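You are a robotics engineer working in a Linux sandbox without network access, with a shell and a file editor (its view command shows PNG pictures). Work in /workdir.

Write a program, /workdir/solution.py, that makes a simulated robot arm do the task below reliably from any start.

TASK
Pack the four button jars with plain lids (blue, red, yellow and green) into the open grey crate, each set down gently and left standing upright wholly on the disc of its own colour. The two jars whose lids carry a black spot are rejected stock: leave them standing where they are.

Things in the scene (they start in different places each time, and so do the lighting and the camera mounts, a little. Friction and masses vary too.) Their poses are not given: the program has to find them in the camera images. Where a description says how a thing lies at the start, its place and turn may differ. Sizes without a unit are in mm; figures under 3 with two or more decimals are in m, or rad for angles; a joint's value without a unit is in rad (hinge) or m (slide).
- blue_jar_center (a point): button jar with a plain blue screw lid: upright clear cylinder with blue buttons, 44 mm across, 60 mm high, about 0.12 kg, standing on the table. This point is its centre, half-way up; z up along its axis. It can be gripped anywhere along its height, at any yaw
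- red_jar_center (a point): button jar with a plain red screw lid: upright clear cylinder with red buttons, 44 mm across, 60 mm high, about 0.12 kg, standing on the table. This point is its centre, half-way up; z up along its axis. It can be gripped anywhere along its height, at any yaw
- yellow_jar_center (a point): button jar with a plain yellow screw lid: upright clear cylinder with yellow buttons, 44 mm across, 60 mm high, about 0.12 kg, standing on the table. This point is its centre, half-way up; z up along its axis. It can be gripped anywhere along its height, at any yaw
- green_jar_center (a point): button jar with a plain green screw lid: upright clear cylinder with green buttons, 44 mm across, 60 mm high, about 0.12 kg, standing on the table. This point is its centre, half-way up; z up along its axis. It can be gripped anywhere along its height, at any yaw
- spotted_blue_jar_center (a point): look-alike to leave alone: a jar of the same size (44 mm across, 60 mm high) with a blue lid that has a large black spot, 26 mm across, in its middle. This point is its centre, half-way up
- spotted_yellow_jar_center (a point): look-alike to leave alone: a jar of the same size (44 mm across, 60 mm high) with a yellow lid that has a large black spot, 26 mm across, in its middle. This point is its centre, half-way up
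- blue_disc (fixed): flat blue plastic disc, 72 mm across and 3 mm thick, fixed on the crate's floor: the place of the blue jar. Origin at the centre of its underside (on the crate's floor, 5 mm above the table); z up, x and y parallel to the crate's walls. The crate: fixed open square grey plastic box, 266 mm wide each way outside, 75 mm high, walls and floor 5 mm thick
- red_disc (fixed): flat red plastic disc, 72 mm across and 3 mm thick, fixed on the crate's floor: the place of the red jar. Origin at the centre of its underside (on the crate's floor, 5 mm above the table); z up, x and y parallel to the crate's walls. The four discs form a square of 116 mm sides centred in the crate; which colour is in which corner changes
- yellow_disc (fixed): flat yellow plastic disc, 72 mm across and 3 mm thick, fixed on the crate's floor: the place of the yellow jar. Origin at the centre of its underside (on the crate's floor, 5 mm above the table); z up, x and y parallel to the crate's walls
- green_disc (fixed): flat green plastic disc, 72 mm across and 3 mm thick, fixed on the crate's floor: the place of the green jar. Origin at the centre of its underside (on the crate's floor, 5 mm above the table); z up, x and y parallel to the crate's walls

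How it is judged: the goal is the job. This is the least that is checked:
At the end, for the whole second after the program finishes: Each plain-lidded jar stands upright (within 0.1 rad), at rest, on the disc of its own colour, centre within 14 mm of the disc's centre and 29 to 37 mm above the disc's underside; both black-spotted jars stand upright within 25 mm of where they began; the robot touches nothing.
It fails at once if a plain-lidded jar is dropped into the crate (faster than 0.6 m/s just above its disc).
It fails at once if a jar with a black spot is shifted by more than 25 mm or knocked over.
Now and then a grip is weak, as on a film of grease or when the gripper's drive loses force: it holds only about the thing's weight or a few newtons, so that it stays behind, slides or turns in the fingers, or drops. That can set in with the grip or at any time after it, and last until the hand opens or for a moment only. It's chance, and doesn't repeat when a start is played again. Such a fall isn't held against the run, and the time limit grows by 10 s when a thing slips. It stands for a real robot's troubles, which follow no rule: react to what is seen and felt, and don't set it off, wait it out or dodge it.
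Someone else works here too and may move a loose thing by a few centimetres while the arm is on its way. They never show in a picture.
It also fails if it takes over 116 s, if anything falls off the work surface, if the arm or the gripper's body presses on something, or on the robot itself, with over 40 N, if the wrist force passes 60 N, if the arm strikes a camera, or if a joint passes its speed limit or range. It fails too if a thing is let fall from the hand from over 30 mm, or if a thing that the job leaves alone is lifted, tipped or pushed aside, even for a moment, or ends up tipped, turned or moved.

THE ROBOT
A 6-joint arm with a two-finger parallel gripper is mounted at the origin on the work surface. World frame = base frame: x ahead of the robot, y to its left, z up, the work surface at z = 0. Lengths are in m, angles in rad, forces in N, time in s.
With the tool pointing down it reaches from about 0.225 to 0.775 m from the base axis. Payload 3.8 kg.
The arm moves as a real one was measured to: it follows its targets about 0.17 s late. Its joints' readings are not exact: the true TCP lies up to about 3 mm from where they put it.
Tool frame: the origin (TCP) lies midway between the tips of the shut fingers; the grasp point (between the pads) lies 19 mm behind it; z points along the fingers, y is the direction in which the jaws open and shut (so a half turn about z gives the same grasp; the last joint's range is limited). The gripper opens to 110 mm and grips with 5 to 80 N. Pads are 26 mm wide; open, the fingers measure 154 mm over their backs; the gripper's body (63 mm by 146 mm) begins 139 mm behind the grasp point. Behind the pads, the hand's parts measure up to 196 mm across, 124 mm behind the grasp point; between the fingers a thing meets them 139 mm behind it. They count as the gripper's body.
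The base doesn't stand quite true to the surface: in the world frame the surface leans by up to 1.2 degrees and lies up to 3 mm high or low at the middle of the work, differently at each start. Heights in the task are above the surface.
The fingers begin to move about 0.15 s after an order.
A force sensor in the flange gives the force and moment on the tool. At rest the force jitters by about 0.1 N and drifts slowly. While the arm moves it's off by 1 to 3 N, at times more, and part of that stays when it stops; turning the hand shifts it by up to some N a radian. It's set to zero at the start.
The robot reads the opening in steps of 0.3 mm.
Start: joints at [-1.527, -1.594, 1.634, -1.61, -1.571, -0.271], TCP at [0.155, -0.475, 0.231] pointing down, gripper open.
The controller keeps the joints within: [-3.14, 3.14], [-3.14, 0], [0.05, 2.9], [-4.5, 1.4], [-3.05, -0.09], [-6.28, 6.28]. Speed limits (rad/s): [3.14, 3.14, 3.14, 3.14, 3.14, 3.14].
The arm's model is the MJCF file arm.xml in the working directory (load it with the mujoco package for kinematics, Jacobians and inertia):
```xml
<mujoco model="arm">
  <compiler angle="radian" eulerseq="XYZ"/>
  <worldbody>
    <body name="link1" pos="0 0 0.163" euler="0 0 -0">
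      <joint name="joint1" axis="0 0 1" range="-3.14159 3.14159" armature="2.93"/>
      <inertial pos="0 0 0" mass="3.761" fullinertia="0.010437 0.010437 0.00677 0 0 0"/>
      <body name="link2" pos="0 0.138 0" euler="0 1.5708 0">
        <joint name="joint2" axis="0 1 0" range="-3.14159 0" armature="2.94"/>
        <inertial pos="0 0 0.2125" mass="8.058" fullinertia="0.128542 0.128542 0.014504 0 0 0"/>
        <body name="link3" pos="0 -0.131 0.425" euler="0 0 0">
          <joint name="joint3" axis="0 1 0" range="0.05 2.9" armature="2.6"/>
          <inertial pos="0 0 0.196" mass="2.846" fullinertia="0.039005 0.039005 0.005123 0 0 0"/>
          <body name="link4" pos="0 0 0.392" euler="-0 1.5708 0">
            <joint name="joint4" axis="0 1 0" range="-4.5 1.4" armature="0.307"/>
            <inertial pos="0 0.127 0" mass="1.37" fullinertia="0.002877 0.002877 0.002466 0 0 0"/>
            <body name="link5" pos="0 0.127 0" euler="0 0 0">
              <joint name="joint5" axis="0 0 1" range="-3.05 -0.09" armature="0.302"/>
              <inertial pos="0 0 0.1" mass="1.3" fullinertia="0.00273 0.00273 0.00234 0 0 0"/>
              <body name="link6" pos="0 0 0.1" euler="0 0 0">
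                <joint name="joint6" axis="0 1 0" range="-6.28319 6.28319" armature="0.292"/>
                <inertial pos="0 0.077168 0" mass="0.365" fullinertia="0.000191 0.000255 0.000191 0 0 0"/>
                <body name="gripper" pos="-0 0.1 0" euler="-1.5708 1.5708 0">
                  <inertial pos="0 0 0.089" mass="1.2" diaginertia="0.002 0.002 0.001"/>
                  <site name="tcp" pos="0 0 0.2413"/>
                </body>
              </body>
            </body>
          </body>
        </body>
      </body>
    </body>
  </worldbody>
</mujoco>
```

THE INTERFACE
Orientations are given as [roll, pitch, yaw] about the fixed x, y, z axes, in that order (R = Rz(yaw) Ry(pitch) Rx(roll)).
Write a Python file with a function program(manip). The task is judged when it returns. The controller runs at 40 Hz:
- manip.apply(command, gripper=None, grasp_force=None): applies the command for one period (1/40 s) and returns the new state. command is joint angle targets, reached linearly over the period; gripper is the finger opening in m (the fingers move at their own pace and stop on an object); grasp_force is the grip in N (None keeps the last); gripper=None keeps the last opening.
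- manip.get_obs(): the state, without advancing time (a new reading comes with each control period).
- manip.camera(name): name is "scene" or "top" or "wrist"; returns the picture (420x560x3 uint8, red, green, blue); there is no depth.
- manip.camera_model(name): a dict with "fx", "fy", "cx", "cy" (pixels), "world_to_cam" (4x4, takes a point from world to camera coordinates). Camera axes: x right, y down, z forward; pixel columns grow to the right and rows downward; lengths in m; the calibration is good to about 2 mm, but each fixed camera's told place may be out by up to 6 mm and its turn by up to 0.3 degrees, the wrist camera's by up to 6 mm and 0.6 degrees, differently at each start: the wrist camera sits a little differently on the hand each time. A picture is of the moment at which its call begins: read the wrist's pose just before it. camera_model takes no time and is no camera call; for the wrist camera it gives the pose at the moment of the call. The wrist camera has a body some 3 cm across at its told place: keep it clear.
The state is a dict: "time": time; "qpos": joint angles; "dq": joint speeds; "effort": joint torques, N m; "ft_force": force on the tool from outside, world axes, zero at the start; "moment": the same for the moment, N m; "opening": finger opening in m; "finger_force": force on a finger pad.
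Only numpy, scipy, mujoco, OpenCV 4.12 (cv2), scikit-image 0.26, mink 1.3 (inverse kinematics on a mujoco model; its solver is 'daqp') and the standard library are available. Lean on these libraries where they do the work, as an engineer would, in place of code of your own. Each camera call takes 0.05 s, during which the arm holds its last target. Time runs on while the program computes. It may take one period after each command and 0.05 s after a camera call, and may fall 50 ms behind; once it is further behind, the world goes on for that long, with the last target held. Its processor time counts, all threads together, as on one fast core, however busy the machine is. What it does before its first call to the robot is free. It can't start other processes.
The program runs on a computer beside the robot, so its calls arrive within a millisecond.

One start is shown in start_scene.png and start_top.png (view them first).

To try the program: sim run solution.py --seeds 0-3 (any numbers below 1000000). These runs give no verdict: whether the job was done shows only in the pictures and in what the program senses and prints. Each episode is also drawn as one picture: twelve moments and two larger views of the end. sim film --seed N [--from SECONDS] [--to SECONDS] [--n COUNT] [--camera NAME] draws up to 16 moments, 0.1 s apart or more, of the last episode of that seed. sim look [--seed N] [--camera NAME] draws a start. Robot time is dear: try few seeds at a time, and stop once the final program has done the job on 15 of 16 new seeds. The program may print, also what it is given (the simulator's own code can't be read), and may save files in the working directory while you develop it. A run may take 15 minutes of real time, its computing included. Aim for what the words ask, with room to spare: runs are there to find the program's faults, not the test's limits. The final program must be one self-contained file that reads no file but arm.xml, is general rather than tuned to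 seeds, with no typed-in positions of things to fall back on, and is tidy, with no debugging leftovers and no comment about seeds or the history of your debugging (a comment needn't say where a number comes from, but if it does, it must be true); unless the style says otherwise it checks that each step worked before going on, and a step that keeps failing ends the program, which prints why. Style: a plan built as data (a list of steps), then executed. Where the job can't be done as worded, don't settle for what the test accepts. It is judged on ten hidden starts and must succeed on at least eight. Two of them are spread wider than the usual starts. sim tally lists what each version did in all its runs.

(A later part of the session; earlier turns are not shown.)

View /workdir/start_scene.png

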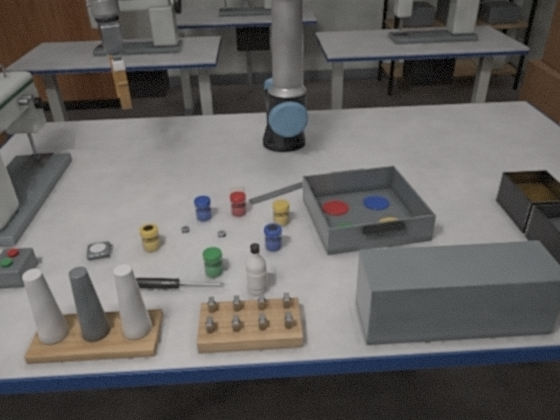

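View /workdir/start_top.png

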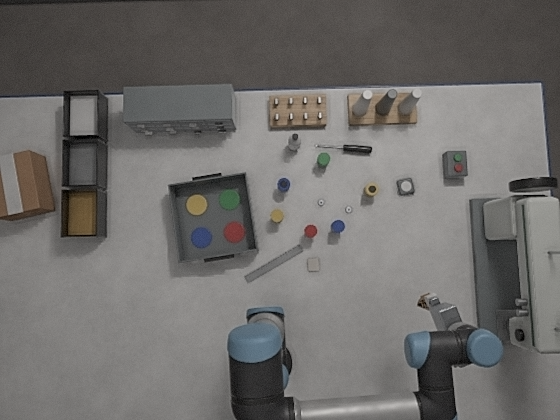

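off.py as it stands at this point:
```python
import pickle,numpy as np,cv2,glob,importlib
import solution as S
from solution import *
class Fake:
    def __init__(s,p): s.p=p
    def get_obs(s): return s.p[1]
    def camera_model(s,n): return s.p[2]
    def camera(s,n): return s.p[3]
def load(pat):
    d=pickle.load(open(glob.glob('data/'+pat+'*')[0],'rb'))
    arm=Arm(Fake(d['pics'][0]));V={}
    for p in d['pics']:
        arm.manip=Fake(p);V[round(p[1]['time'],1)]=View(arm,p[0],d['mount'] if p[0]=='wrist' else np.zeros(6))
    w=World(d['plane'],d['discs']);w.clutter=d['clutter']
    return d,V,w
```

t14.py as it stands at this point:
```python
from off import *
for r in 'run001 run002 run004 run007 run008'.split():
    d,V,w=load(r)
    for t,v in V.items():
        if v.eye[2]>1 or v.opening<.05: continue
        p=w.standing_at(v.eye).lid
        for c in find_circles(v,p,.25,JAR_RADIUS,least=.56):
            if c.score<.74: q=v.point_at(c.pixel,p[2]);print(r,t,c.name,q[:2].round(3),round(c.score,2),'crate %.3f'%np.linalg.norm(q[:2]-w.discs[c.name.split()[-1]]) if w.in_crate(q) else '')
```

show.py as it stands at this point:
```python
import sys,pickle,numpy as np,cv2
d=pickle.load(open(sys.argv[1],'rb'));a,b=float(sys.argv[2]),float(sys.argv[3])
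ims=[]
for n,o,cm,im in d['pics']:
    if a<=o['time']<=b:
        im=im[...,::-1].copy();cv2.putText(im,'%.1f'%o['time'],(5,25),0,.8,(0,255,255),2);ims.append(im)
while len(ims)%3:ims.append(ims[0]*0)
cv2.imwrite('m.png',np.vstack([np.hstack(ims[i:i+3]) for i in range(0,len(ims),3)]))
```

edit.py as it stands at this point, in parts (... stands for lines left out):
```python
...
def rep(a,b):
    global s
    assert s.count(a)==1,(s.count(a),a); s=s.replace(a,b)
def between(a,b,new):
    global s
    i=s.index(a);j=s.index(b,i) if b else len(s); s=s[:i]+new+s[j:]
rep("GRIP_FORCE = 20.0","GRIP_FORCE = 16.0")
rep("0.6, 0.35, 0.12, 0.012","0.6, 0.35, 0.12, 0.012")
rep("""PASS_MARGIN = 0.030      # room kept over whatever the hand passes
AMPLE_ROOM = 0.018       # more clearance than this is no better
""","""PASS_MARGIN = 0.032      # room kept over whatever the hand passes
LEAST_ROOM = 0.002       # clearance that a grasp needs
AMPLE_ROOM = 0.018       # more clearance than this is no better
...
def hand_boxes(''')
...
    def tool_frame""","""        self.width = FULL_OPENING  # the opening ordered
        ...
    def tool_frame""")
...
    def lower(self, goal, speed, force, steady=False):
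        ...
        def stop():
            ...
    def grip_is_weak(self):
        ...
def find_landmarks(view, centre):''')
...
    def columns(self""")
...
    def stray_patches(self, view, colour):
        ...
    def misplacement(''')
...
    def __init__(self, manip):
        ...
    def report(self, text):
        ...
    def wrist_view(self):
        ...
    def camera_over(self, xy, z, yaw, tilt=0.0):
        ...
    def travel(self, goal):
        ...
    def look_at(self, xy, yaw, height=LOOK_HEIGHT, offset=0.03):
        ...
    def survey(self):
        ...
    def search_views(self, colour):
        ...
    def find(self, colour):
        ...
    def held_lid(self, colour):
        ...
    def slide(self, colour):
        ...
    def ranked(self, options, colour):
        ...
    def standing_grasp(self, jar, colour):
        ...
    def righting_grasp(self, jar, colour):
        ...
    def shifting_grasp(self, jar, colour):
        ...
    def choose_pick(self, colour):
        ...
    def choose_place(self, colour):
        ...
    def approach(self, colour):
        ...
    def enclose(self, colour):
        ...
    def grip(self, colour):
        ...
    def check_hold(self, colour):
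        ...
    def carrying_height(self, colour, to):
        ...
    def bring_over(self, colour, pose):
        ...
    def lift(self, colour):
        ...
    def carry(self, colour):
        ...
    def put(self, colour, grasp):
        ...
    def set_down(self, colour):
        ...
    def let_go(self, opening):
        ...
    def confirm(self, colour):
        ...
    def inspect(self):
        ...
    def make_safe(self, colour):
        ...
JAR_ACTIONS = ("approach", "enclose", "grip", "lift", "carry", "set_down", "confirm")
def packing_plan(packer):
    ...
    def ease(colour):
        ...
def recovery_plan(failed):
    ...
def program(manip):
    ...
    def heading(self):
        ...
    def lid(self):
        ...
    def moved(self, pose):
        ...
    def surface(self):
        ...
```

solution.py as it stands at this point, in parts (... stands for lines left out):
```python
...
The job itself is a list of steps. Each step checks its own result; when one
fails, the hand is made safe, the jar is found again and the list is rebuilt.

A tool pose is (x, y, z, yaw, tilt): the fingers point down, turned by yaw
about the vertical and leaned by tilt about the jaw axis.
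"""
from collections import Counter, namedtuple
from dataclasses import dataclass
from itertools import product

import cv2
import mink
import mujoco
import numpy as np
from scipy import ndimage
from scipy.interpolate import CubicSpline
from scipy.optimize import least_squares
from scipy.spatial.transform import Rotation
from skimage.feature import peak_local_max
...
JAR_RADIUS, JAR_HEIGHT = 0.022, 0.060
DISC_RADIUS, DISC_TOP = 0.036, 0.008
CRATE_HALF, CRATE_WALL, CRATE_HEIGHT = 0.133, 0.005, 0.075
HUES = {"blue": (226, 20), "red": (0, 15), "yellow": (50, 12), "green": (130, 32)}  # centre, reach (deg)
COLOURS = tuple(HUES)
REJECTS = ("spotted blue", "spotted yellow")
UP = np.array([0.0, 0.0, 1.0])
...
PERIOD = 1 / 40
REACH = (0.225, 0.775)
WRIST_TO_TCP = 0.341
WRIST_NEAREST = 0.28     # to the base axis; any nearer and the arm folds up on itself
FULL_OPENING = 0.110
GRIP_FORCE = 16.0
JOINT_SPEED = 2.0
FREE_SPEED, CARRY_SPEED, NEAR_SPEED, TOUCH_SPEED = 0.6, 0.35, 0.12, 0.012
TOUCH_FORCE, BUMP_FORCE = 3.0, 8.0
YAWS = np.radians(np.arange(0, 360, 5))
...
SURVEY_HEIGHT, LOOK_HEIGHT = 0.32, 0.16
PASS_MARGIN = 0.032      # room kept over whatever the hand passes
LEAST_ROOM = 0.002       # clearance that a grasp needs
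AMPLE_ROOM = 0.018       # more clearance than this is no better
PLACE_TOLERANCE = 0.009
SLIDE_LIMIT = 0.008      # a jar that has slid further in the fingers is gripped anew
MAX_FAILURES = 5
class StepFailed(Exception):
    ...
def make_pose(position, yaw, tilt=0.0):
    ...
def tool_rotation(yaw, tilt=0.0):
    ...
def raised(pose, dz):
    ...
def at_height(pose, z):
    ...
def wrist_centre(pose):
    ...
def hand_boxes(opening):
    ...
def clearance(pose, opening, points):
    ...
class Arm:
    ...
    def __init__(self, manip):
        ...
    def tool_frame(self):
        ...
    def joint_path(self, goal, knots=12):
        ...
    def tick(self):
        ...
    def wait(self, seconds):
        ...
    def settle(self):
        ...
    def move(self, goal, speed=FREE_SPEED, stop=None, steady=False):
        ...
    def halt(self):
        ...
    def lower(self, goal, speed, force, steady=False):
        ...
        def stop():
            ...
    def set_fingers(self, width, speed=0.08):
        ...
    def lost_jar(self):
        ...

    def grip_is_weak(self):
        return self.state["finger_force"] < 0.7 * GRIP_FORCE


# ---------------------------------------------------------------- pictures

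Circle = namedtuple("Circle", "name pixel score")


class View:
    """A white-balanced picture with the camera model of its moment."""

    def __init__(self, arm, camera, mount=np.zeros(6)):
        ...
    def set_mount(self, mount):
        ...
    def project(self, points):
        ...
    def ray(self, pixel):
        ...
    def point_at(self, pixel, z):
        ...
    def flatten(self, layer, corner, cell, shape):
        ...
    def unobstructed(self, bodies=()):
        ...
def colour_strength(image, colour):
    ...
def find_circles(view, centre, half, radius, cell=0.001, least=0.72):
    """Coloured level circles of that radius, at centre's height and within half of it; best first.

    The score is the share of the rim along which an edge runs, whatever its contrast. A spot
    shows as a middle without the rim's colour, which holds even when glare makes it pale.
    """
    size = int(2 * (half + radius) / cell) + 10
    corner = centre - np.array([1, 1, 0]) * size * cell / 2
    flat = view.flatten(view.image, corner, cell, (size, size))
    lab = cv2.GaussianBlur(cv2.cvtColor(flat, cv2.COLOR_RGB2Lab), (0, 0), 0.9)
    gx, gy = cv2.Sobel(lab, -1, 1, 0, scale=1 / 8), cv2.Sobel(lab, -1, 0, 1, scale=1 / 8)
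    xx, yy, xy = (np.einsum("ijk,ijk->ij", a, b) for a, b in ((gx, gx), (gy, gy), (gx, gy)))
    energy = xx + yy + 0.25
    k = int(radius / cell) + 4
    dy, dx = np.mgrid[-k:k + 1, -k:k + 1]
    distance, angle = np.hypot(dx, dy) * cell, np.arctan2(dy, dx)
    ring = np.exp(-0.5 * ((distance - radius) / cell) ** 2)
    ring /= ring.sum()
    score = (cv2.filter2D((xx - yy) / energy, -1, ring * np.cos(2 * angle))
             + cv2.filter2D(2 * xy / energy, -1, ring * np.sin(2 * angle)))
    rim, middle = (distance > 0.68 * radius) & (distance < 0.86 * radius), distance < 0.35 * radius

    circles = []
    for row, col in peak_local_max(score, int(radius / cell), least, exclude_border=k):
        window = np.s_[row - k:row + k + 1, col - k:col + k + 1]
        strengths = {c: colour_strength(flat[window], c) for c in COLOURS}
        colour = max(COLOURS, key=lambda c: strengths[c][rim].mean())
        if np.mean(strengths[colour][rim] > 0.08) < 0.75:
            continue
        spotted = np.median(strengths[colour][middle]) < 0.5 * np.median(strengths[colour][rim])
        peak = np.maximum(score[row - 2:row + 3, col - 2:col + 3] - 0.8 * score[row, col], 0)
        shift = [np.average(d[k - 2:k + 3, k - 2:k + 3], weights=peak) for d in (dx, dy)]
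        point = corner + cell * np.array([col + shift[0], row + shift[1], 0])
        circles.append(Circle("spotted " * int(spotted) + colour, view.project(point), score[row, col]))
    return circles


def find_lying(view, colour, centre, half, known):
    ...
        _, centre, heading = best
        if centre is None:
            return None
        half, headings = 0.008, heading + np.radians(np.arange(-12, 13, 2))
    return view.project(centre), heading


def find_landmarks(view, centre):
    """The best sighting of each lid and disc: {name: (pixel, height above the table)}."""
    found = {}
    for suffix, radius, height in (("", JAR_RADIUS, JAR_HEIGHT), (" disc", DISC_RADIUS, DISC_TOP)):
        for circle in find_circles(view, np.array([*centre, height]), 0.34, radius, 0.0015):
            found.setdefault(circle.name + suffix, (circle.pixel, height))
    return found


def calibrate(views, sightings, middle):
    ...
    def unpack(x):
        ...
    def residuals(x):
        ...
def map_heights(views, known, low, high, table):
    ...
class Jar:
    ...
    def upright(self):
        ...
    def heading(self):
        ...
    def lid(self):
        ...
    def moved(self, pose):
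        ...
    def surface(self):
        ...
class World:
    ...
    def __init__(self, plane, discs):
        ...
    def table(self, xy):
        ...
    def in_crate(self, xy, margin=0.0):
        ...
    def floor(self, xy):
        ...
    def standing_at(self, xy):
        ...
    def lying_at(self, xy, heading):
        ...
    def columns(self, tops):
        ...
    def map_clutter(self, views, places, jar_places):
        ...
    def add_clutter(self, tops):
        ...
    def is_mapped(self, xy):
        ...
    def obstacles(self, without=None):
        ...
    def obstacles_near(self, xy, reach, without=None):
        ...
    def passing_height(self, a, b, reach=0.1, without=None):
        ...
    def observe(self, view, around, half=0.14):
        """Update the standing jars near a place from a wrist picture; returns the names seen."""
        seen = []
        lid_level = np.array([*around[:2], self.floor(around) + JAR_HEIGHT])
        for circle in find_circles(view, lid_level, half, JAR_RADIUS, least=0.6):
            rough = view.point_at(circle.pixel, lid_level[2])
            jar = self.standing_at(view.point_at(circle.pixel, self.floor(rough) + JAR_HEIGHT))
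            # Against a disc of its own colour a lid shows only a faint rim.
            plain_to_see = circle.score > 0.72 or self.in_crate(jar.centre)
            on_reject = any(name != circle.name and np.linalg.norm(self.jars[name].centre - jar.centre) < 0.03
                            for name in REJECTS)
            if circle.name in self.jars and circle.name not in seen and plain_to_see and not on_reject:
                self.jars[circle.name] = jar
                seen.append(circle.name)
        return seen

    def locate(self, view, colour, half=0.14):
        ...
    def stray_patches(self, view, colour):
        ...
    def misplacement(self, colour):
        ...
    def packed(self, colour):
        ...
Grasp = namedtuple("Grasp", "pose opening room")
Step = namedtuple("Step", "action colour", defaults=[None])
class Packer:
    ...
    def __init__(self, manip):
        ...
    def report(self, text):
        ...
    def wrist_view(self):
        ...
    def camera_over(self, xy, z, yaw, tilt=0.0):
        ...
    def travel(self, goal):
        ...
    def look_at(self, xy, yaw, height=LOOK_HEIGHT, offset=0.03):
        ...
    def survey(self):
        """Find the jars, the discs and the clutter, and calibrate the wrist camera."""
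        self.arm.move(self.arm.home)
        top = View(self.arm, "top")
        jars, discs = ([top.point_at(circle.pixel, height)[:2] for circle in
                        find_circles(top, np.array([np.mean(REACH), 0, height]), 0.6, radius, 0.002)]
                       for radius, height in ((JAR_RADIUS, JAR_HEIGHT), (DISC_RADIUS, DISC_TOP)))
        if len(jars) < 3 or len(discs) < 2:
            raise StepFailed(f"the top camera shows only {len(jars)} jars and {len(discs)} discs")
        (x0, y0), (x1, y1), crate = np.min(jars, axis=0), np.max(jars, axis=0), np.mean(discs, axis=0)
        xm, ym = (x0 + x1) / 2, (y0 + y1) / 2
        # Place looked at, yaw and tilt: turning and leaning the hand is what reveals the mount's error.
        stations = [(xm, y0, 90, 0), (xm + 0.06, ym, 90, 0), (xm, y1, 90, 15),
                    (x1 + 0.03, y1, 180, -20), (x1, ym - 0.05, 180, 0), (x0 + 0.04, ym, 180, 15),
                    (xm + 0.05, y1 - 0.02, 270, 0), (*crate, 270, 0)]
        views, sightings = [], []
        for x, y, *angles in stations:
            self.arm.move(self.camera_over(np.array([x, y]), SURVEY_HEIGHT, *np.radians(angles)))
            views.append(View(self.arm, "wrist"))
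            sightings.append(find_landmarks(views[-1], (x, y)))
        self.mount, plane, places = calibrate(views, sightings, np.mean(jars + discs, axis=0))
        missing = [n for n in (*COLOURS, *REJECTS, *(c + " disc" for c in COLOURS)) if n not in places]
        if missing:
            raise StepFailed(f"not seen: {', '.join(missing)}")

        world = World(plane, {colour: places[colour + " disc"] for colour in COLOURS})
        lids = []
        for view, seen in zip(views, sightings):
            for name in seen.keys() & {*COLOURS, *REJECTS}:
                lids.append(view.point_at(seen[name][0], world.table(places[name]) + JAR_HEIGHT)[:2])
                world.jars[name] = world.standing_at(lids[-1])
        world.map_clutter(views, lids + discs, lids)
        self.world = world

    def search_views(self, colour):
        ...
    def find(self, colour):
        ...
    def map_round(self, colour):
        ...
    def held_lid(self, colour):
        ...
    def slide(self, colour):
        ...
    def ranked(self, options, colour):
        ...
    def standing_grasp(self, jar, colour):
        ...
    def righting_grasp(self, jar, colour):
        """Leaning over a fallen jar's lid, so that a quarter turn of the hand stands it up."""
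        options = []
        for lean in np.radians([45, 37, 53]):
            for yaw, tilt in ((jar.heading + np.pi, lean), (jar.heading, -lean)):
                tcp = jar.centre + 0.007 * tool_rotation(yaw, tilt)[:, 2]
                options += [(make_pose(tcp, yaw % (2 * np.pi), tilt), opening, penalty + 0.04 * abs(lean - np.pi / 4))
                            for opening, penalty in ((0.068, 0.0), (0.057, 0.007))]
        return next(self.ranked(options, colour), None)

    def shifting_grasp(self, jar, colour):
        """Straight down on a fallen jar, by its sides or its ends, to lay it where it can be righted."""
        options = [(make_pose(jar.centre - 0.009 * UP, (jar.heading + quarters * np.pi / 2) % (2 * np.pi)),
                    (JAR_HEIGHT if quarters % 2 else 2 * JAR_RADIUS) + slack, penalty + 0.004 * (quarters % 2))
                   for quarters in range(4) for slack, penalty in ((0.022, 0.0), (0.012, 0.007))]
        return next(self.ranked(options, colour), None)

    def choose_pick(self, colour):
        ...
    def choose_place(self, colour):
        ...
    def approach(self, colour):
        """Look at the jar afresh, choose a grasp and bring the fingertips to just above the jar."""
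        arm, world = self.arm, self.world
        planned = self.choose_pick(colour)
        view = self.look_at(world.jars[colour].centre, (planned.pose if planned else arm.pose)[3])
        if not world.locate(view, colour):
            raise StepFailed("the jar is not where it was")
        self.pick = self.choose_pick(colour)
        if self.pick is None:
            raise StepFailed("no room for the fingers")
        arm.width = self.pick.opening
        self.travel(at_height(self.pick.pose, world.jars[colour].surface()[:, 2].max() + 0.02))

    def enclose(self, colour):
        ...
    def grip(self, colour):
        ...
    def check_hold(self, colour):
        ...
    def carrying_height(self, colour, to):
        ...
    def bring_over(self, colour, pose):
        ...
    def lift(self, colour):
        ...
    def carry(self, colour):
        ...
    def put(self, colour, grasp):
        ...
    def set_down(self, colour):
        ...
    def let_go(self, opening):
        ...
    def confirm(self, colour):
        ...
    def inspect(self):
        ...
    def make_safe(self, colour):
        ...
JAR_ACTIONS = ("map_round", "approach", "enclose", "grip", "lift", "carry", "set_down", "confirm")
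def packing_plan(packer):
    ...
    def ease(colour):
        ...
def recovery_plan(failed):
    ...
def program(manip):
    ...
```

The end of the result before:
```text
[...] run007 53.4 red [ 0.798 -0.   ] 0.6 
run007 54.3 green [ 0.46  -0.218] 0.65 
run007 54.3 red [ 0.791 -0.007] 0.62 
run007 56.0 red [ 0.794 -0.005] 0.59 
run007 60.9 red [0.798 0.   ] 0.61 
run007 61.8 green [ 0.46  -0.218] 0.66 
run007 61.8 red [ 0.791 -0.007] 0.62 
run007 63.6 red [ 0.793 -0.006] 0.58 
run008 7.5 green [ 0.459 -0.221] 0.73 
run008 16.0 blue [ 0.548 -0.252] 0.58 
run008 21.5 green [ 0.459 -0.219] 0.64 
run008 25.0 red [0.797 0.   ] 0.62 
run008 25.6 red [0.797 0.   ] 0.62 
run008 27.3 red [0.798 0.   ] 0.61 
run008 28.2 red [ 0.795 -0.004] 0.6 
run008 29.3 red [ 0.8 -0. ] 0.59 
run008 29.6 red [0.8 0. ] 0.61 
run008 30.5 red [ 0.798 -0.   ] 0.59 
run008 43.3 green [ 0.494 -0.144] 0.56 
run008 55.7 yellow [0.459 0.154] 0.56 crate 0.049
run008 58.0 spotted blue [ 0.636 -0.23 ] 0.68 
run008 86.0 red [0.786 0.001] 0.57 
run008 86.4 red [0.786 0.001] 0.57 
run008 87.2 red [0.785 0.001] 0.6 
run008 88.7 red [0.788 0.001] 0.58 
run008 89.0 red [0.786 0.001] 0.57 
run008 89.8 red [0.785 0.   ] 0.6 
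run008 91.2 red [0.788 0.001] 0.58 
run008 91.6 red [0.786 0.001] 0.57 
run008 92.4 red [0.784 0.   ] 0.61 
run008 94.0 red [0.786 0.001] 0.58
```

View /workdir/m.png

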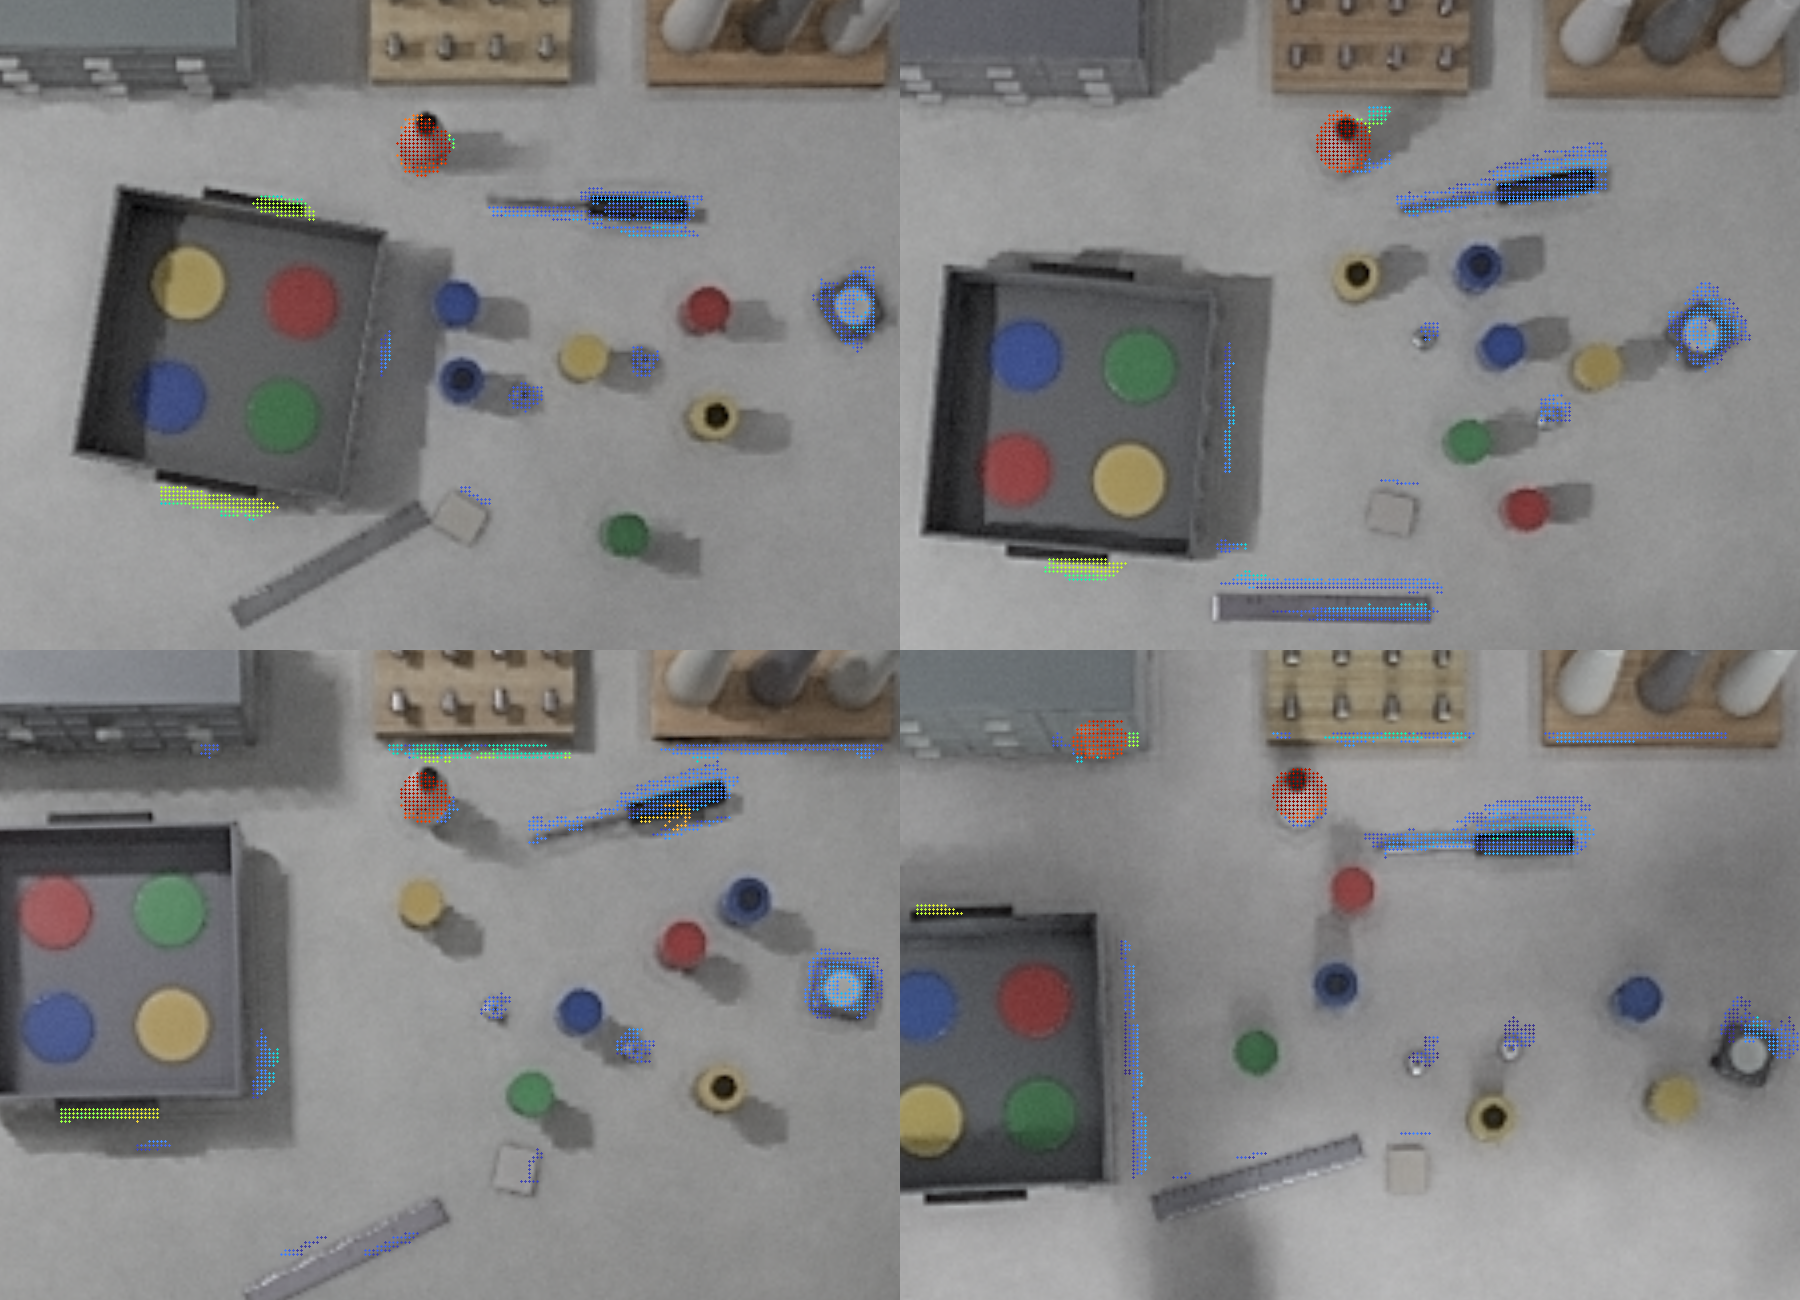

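```bash
cd /workdir; cat > edit7.py <<'E'
exec(open('edit.py').read().split("rep(\"GRIP_FORCE")[0])
rep('"name pixel score")','"name pixel score evenness")')
rep('''        circles.append(Circle("spotted " * int(spotted) + colour, view.project(point), score[row, col]))''',
'''        pale, strong = np.percentile(strengths[colour][rim if spotted else distance < 0.8 * radius], [8, 75])
        name = "spotted " + colour if spotted else colour
        circles.append(Circle(name, view.project(point), score[row, col], pale / max(strong, 0.01)))''')
open('solution.py','w').write(s)
E
python edit7.py; cat > t14.py <<'E'
from off import *
hi=[];lo=[]
for r in 'run000 run001 run002 run003 run004 run005 run007 run008'.split():
    d,V,w=load(r)
    for t,v in V.items():
        if v.eye[2]>1 or v.opening<.05: continue
        p=w.standing_at(v.eye).lid
        for c in find_circles(v,p,.25,JAR_RADIUS,least=.5):
            (hi if c.score>.72 else lo).append((round(float(c.evenness),2),round(float(c.score),2),r,t,c.name))
print(len(hi),sorted(hi)[:14],np.percentile([h[0] for h in hi],[5,20,50]));print(len(lo))
for l in sorted(lo)[::-1]:
    if l[1]>.56 and l[0]>.3: print(l)
print([l[:2] for l in sorted(lo)[::-1] if l[1]<=.56 and l[0]>.6])
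E
python t14.py
```

```text
521 [(0.0, 0.74, 'run005', 15.2, 'spotted blue'), (0.26, 0.79, 'run004', 15.5, 'spotted yellow'), (0.45, 0.73, 'run007', 7.5, 'green'), (0.45, 0.73, 'run008', 7.5, 'green'), (0.61, 0.75, 'run008', 67.8, 'spotted blue'), (0.72, 0.93, 'run002', 28.6, 'blue'), (0.75, 0.88, 'run003', 14.1, 'spotted blue'), (0.76, 0.85, 'run004', 61.6, 'spotted yellow'), (0.76, 0.88, 'run007', 46.6, 'spotted yellow'), (0.77, 0.87, 'run007', 38.9, 'spotted yellow'), (0.77, 0.88, 'run007', 54.3, 'spotted yellow'), (0.77, 0.88, 'run007', 61.8, 'spotted yellow'), (0.78, 0.88, 'run004', 45.0, 'spotted yellow'), (0.78, 0.94, 'run000', 49.5, 'spotted yellow')] [0.8  0.88 0.94]
103
(0.93, 0.65, 'run003', 57.2, 'blue')
(0.9, 0.64, 'run008', 21.5, 'green')
(0.9, 0.63, 'run007', 21.5, 'green')
(0.89, 0.59, 'run001', 28.1, 'yellow')
(0.87, 0.58, 'run007', 16.0, 'blue')
(0.86, 0.67, 'run003', 14.1, 'blue')
(0.86, 0.58, 'run008', 16.0, 'blue')
(0.81, 0.69, 'run005', 7.9, 'yellow')
(0.8, 0.68, 'run008', 58.0, 'spotted blue')
(0.71, 0.57, 'run001', 69.0, 'yellow')
(0.67, 0.6, 'run002', 67.3, 'yellow')
(0.53, 0.6, 'run008', 87.2, 'red')
(0.52, 0.62, 'run000', 74.1, 'red')
(0.52, 0.61, 'run008', 92.4, 'red')
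(0.52, 0.6, 'run008', 89.8, 'red')
(0.51, 0.62, 'run008', 25.0, 'red')
(0.51, 0.61, 'run003', 54.3, 'green')
(0.51, 0.6, 'run008', 28.2, 'red')
(0.51, 0.57, 'run008', 86.4, 'red')
(0.51, 0.57, 'run008', 86.0, 'red')
(0.5, 0.62, 'run008', 25.6, 'red')
(0.5, 0.57, 'run008', 89.0, 'red')
(0.49, 0.58, 'run008', 94.0, 'red')
(0.49, 0.57, 'run008', 91.6, 'red')
(0.48, 0.57, 'run001', 30.1, 'yellow')
(0.47, 0.61, 'run008', 29.6, 'red')
(0.46, 0.61, 'run008', 27.3, 'red')
(0.45, 0.62, 'run003', 67.2, 'red')
(0.44, 0.59, 'run007', 30.0, 'red')
(0.44, 0.58, 'run008', 91.2, 'red')
(0.44, 0.58, 'run008', 88.7, 'red')
(0.43, 0.59, 'run008', 29.3, 'red')
(0.42, 0.63, 'run001', 46.4, 'red')
(0.42, 0.59, 'run008', 30.5, 'red')
(0.41, 0.61, 'run007', 38.9, 'red')
(0.4, 0.62, 'run007', 61.8, 'red')
(0.4, 0.62, 'run007', 54.3, 'red')
(0.4, 0.62, 'run007', 46.6, 'red')
(0.36, 0.59, 'run001', 48.4, 'red')
[(0.99, 0.5), (0.98, 0.56), (0.98, 0.53), (0.98, 0.53), (0.98, 0.5), (0.97, 0.51), (0.97, 0.5), (0.96, 0.55), (0.95, 0.56), (0.95, 0.56), (0.94, 0.53), (0.93, 0.51), (0.89, 0.51), (0.89, 0.5), (0.89, 0.5), (0.88, 0.51), (0.88, 0.5), (0.87, 0.51), (0.85, 0.52), (0.84, 0.53), (0.67, 0.55), (0.63, 0.52), (0.61, 0.54), (0.61, 0.52)]
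```

```bash
cd /workdir; cat > edit8.py <<'E'
exec(open('edit.py').read().split("rep(\"GRIP_FORCE")[0])
between("        for circle in find_circles(view, lid_level","                self.jars[circle.name] = jar",'''        # A lid shows only a faint rim against its own disc; even colour tells it from a fallen jar.
        for circle in find_circles(view, lid_level, half, JAR_RADIUS, least=0.65):
            rough = view.point_at(circle.pixel, lid_level[2])
            jar = self.standing_at(view.point_at(circle.pixel, self.floor(rough) + JAR_HEIGHT))
            on_reject = any(name != circle.name and np.linalg.norm(self.jars[name].centre - jar.centre) < 0.012
                            for name in REJECTS)
            is_lid = circle.evenness > 0.68 or circle.score > 0.8
            if is_lid and circle.name in self.jars and circle.name not in seen and not on_reject:
''')
between("        for lean in np.radians([45","        return next(self.ranked(options",'''        for lean, along in product(np.radians([45, 37, 53]), (0.0, 0.013)):
            for yaw, tilt in ((jar.heading + np.pi, lean), (jar.heading, -lean)):
                tcp = jar.centre + along * jar.axis + 0.007 * tool_rotation(yaw, tilt)[:, 2]
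                options += [(make_pose(tcp, yaw % (2 * np.pi), tilt), opening,
                             penalty + 0.04 * abs(lean - np.pi / 4) + 0.3 * along)
                            for opening, penalty in ((0.068, 0.0), (0.057, 0.007))]
''')
between("        options = [(make_pose(jar.centre - 0.009","        return next(self.ranked(options",'''        options = []
        for turn, width, along in ((0, 2 * JAR_RADIUS, 0.0), (0, 2 * JAR_RADIUS, 0.02), (0, 2 * JAR_RADIUS, -0.02),
                                   (np.pi / 2, JAR_HEIGHT, 0.0)):
            tcp = jar.centre + along * jar.axis - 0.009 * UP
            options += [(make_pose(tcp, (jar.heading + turn + flip) % (2 * np.pi)), width + slack,
                         penalty + 0.3 * abs(along) + 0.003 * turn)
                        for flip in (0, np.pi) for slack, penalty in ((0.022, 0.0), (0.012, 0.007))]
''')
rep('''        self.pick = self.choose_pick(colour)
''','''        if not world.jars[colour].upright:
            before = world.jars[colour].centre
            arm.wait(0.3)
            if not world.locate(self.wrist_view(), colour, 0.05) or np.linalg.norm(world.jars[colour].centre - before) > 0.002:
                raise StepFailed("the jar is still rolling")
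        self.pick = self.choose_pick(colour)
''')
rep('''            if not world.locate(self.wrist_view(), colour, 0.05) or np.linalg.norm(world.jars[colour].centre - before) > 0.002:''','''            seen = world.locate(self.wrist_view(), colour, 0.05)
            if not seen or np.linalg.norm(world.jars[colour].centre - before) > 0.002:''')
rep('''times")
                return''','''times")
                with suppress(StepFailed):
                    packer.make_safe(step.colour)
                return''')
rep("from dataclasses","from contextlib import suppress\nfrom dataclasses")
between("        jars, discs = ([top.point_at","        if len(jars) < 3",'''        jars = places_in_reach(top, JAR_RADIUS, JAR_HEIGHT)
        discs = places_in_reach(top, DISC_RADIUS, DISC_TOP)
''')
rep('''def find_landmarks(''','''def places_in_reach(view, radius, height):
    """Rough places of the lids or discs that a top picture shows within the arm's reach."""
    circles = find_circles(view, np.array([np.mean(REACH), 0, height]), 0.6, radius, 0.002)
    places = [view.point_at(circle.pixel, height)[:2] for circle in circles]
    return [xy for xy in places if REACH[0] < np.linalg.norm(xy) < REACH[1] + 0.03]


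def find_landmarks(''')
open('solution.py','w').write(s)
E
python edit8.py; cat > t15.py <<'E'
from off import *
for r in 'run000 run002 run003 run004 run005 run007'.split():
    d,V,w=load(r);top=V[min(V)]
    for rad,h in((JAR_RADIUS,.06),(DISC_RADIUS,.008)): print(r,[round(float(c.score),2) for c in find_circles(top,np.array([.5,0,h]),.6,rad,.002,least=.5)])
    S=[find_landmarks(V[t],V[t].eye[:2]) for t in sorted(V)[1:9]];print('  ',dict(Counter(n for s in S for n in s)))
E
python t15.py; sed -i "s/_when={.*}/_when={'yellow':45,'blue':70}/" h3.py; cat solution.py h3.py wrap.py > dev2.py; sim run dev2.py --seeds 5
```

```text
run000 [0.95, 0.94, 0.93, 0.93, 0.9, 0.89, 0.68, 0.66, 0.62, 0.58]
run000 [0.99, 0.97, 0.96, 0.94, 0.5]
   {'yellow': 5, 'blue': 6, 'red': 6, 'spotted blue': 8, 'spotted yellow': 6, 'green': 7, 'blue disc': 7, 'green disc': 4, 'yellow disc': 3, 'red disc': 2}
run002 [0.93, 0.93, 0.92, 0.92, 0.89, 0.88, 0.65, 0.64, 0.62, 0.58]
run002 [0.96, 0.95, 0.95, 0.89]
   {'spotted yellow': 6, 'red': 5, 'yellow': 7, 'green': 6, 'spotted blue': 8, 'blue': 6, 'green disc': 5, 'red disc': 5, 'yellow disc': 2, 'blue disc': 2}
run003 [0.96, 0.94, 0.93, 0.93, 0.91, 0.84, 0.7, 0.69, 0.64, 0.59]
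run003 [0.97, 0.97, 0.96, 0.94]
   {'blue': 5, 'spotted yellow': 4, 'red': 7, 'green': 4, 'spotted blue': 6, 'yellow': 6, 'red disc': 5, 'blue disc': 6, 'yellow disc': 2, 'green disc': 2}
run004 [0.95, 0.92, 0.91, 0.9, 0.89, 0.87, 0.64, 0.62, 0.57, 0.54]
run004 [0.98, 0.95, 0.94, 0.93, 0.52]
   {'red': 6, 'spotted blue': 4, 'spotted yellow': 4, 'blue': 6, 'green': 6, 'yellow': 6, 'yellow disc': 2, 'green disc': 2, 'blue disc': 1, 'red disc': 1}
run005 [0.96, 0.95, 0.95, 0.91, 0.9, 0.85, 0.69, 0.65, 0.61, 0.61]
run005 [0.96, 0.95, 0.94, 0.92]
   {'blue': 3, 'yellow': 2, 'spotted yellow': 4, 'spotted blue': 7, 'red': 5, 'green': 7, 'yellow disc': 2, 'red disc': 2, 'blue disc': 2, 'green disc': 1}
run007 [0.94, 0.93, 0.91, 0.91, 0.9, 0.9, 0.72, 0.65, 0.61, 0.59]
run007 [0.99, 0.95, 0.95, 0.95, 0.54]
   {'blue': 6, 'yellow': 6, 'red': 6, 'green': 7, 'spotted blue': 6, 'spotted yellow': 6, 'green disc': 4, 'yellow disc': 2, 'blue disc': 2, 'red disc': 2}
seed 5: ran (79.31 s, 9.58 s of it while the program computed)
  peaks (forces smoothed over 0.04 s; joint_speed as a share of its limit): {'wrist_N': 45.94, 'joint_speed': 0.54}
  printed:
      15.6 s  blue: gripping with 22 mm of room
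      21.1 s  carry blue failed: the jar slipped out of the fingers
      22.9 s  blue: found on its side at [0.598 0.246]
      26.9 s  blue: gripping with 6 mm of room
      31.7 s  lift blue failed: the jar slipped out of the fingers
      34.3 s  blue: found on its side at [0.597 0.243]
      38.0 s  blue: gripping with 6 mm of room
      43.0 s  lift blue failed: the jar slipped out of the fingers
      45.6 s  blue: found on its side at [0.596 0.237]
      49.3 s  blue: gripping with 4 mm of room
      54.1 s  lift blue failed: the jar slipped out of the fingers
      56.7 s  blue: found on its side at [0.596 0.237]
      60.5 s  blue: gripping with 4 mm of room
      65.3 s  lift blue failed: the jar slipped out of the fingers
      67.9 s  blue: found on its side at [0.597 0.237]
      71.6 s  blue: gripping with 4 mm of room
      76.4 s  lift blue failed: the jar slipped out of the fingers
      76.4 s  giving up: lift blue has failed 5 times
    data/run009_8406.pkl [ 0.5 -5.1  4.9  1.   2.2 20.2] [-0.0016  0.0185 -0.0007]
seed 5 drawn, picture: /workdir/pics/film_14_5.png
1 run
```

```bash
cd /workdir; python show.py data/run009* 21 36; python trace.py_ data/run009* 28.6 32 3; sim film --seed 5 --from 28.5 --to 32 --n 6 --camera wrist
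```

View /workdir/m.png

```text
28.60 zc 30.5 [597.8 242.9  35.8] F [ 0.4 -6.3  0.3] w 66.0 66.0 ff 0.0
28.68 zc 28.4 [597.8 242.9  33.2] F [ 0.4 -7.1  0.4] w 66.0 66.0 ff 0.0
28.75 zc 26.6 [597.8 242.9  30.9] F [ 0.5 -6.7  0.5] w 66.0 66.0 ff 0.0
28.82 zc 25.0 [597.8 242.9  28.7] F [ 1.  -7.3  0.2] w 66.0 66.0 ff 0.0
28.90 zc 23.7 [597.8 242.9  26.9] F [ 0.3 -7.3  0. ] w 66.0 66.0 ff 0.0
28.98 zc 22.6 [597.8 242.9  25.3] F [ 1.2 -7.3 -0.3] w 66.0 66.0 ff 0.0
29.05 zc 21.9 [597.8 242.9  23.9] F [ 0.7 -6.9 -0.1] w 66.0 66.0 ff 0.0
29.12 zc 21.3 [597.8 242.9  22.9] F [ 1.  -6.6 -0.1] w 66.0 66.0 ff 0.0
29.20 zc 21.0 [597.8 242.9  22.1] F [ 1.2 -7.4  0.3] w 66.0 66.0 ff 0.0
29.27 zc 20.9 [597.8 242.9  21.5] F [ 1.5 -6.7  0.5] w 66.0 66.0 ff 0.0
29.35 zc 20.9 [597.8 242.9  21.2] F [ 0.7 -7.   0.4] w 66.0 66.0 ff 0.0
29.43 zc 20.9 [597.8 242.9  21. ] F [ 0.9 -6.9  0.3] w 64.1 66.0 ff 0.0
29.50 zc 20.9 [597.8 242.9  20.9] F [ 1.  -7.   0.3] w 58.4 66.0 ff 0.0
29.57 zc 20.9 [597.8 242.9  20.9] F [ 1.1 -6.9  0. ] w 52.6 65.4 ff 0.0
29.65 zc 20.9 [597.8 242.9  20.9] F [ 0.6 -7.   0.5] w 46.9 60.9 ff 0.0
29.73 zc 20.9 [597.8 242.9  20.9] F [ 0.8 -7.3  0.5] w 41.1 55.4 ff 0.0
29.80 zc 20.9 [598.5 242.8  21. ] F [15.2 -6.5 -8.9] w 35.4 49.6 ff 7.3
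29.88 zc 20.9 [599.3 242.7  21. ] F [17.1 -5.8 -8.9] w 29.7 47.7 ff 16.0
29.95 zc 20.9 [599.3 242.7  21. ] F [16.9 -5.9 -8.6] w 23.9 47.7 ff 16.0
30.02 zc 20.9 [599.3 242.7  21. ] F [16.8 -5.8 -8.8] w 22.0 47.7 ff 16.0
30.10 zc 20.9 [599.3 242.7  21. ] F [16.9 -5.6 -8.6] w 22.0 47.7 ff 16.0
30.18 zc 20.9 [599.3 242.7  21. ] F [17.  -5.8 -8.7] w 22.0 47.7 ff 16.0
30.25 zc 20.9 [599.3 242.7  21. ] F [17.  -6.  -8.8] w 22.0 47.7 ff 16.0
30.32 zc 20.9 [599.3 242.7  21. ] F [17.  -5.6 -8.7] w 22.0 47.7 ff 16.0
31.02 zc 22.2 [599.3 242.7  21. ] F [17.3 -5.8 -8.9] w 22.0 47.7 ff 16.0
31.09 zc 29.9 [599.2 242.7  21.4] F [ 21.2  -4.5 -19.2] w 22.0 47.7 ff 16.0
31.17 zc 45.7 [598.9 242.5  23.6] F [ 29.8  -5.7 -32.5] w 22.0 48.0 ff 16.0
31.24 zc 67.8 [598.9 241.9  32. ] F [ 29.5 -10.1 -32.9] w 22.0 47.7 ff 16.0
31.32 zc 92.3 [599.5 241.6  47.1] F [ 34.1 -10.  -33.7] w 22.0 46.4 ff 16.0
31.39 zc 114.4 [600.2 241.6  67.3] F [ 32.9 -10.2 -26.5] w 22.0 44.1 ff 16.0
31.47 zc 82.4 [599.5 242.3  89.8] F [-1.1 -7.5 -1.2] w 22.0 30.6 ff 0.0
31.54 zc 82.4 [601.  242.9 100.1] F [ 1.1 -7.2  6.8] w 22.0 23.8 ff 0.0
31.62 zc 82.4 [600.3 242.3  91.7] F [ 0.3 -7.5 -2. ] w 22.0 22.2 ff 0.0
31.69 zc 82.4 [600.2 241.9  86.1] F [ 1.3 -7.1 -0.7] w 22.0 22.2 ff 0.0
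31.77 zc 82.4 [600.4 241.8  83.9] F [ 0.9 -7.6 -0.3] w 26.2 21.9 ff 0.0
31.84 zc 82.4 [600.5 241.8  83. ] F [ 1.1 -7.1  0.7] w 32.2 21.9 ff 0.0
31.92 zc 82.4 [600.6 241.8  82.6] F [ 0.9 -7.1  0.3] w 38.1 24.2 ff 0.0
31.99 zc 82.4 [600.6 241.8  82.5] F [ 0.8 -7.   0.4] w 44.1 29.6 ff 0.0
picture: /workdir/pics/part_2_5.png
```

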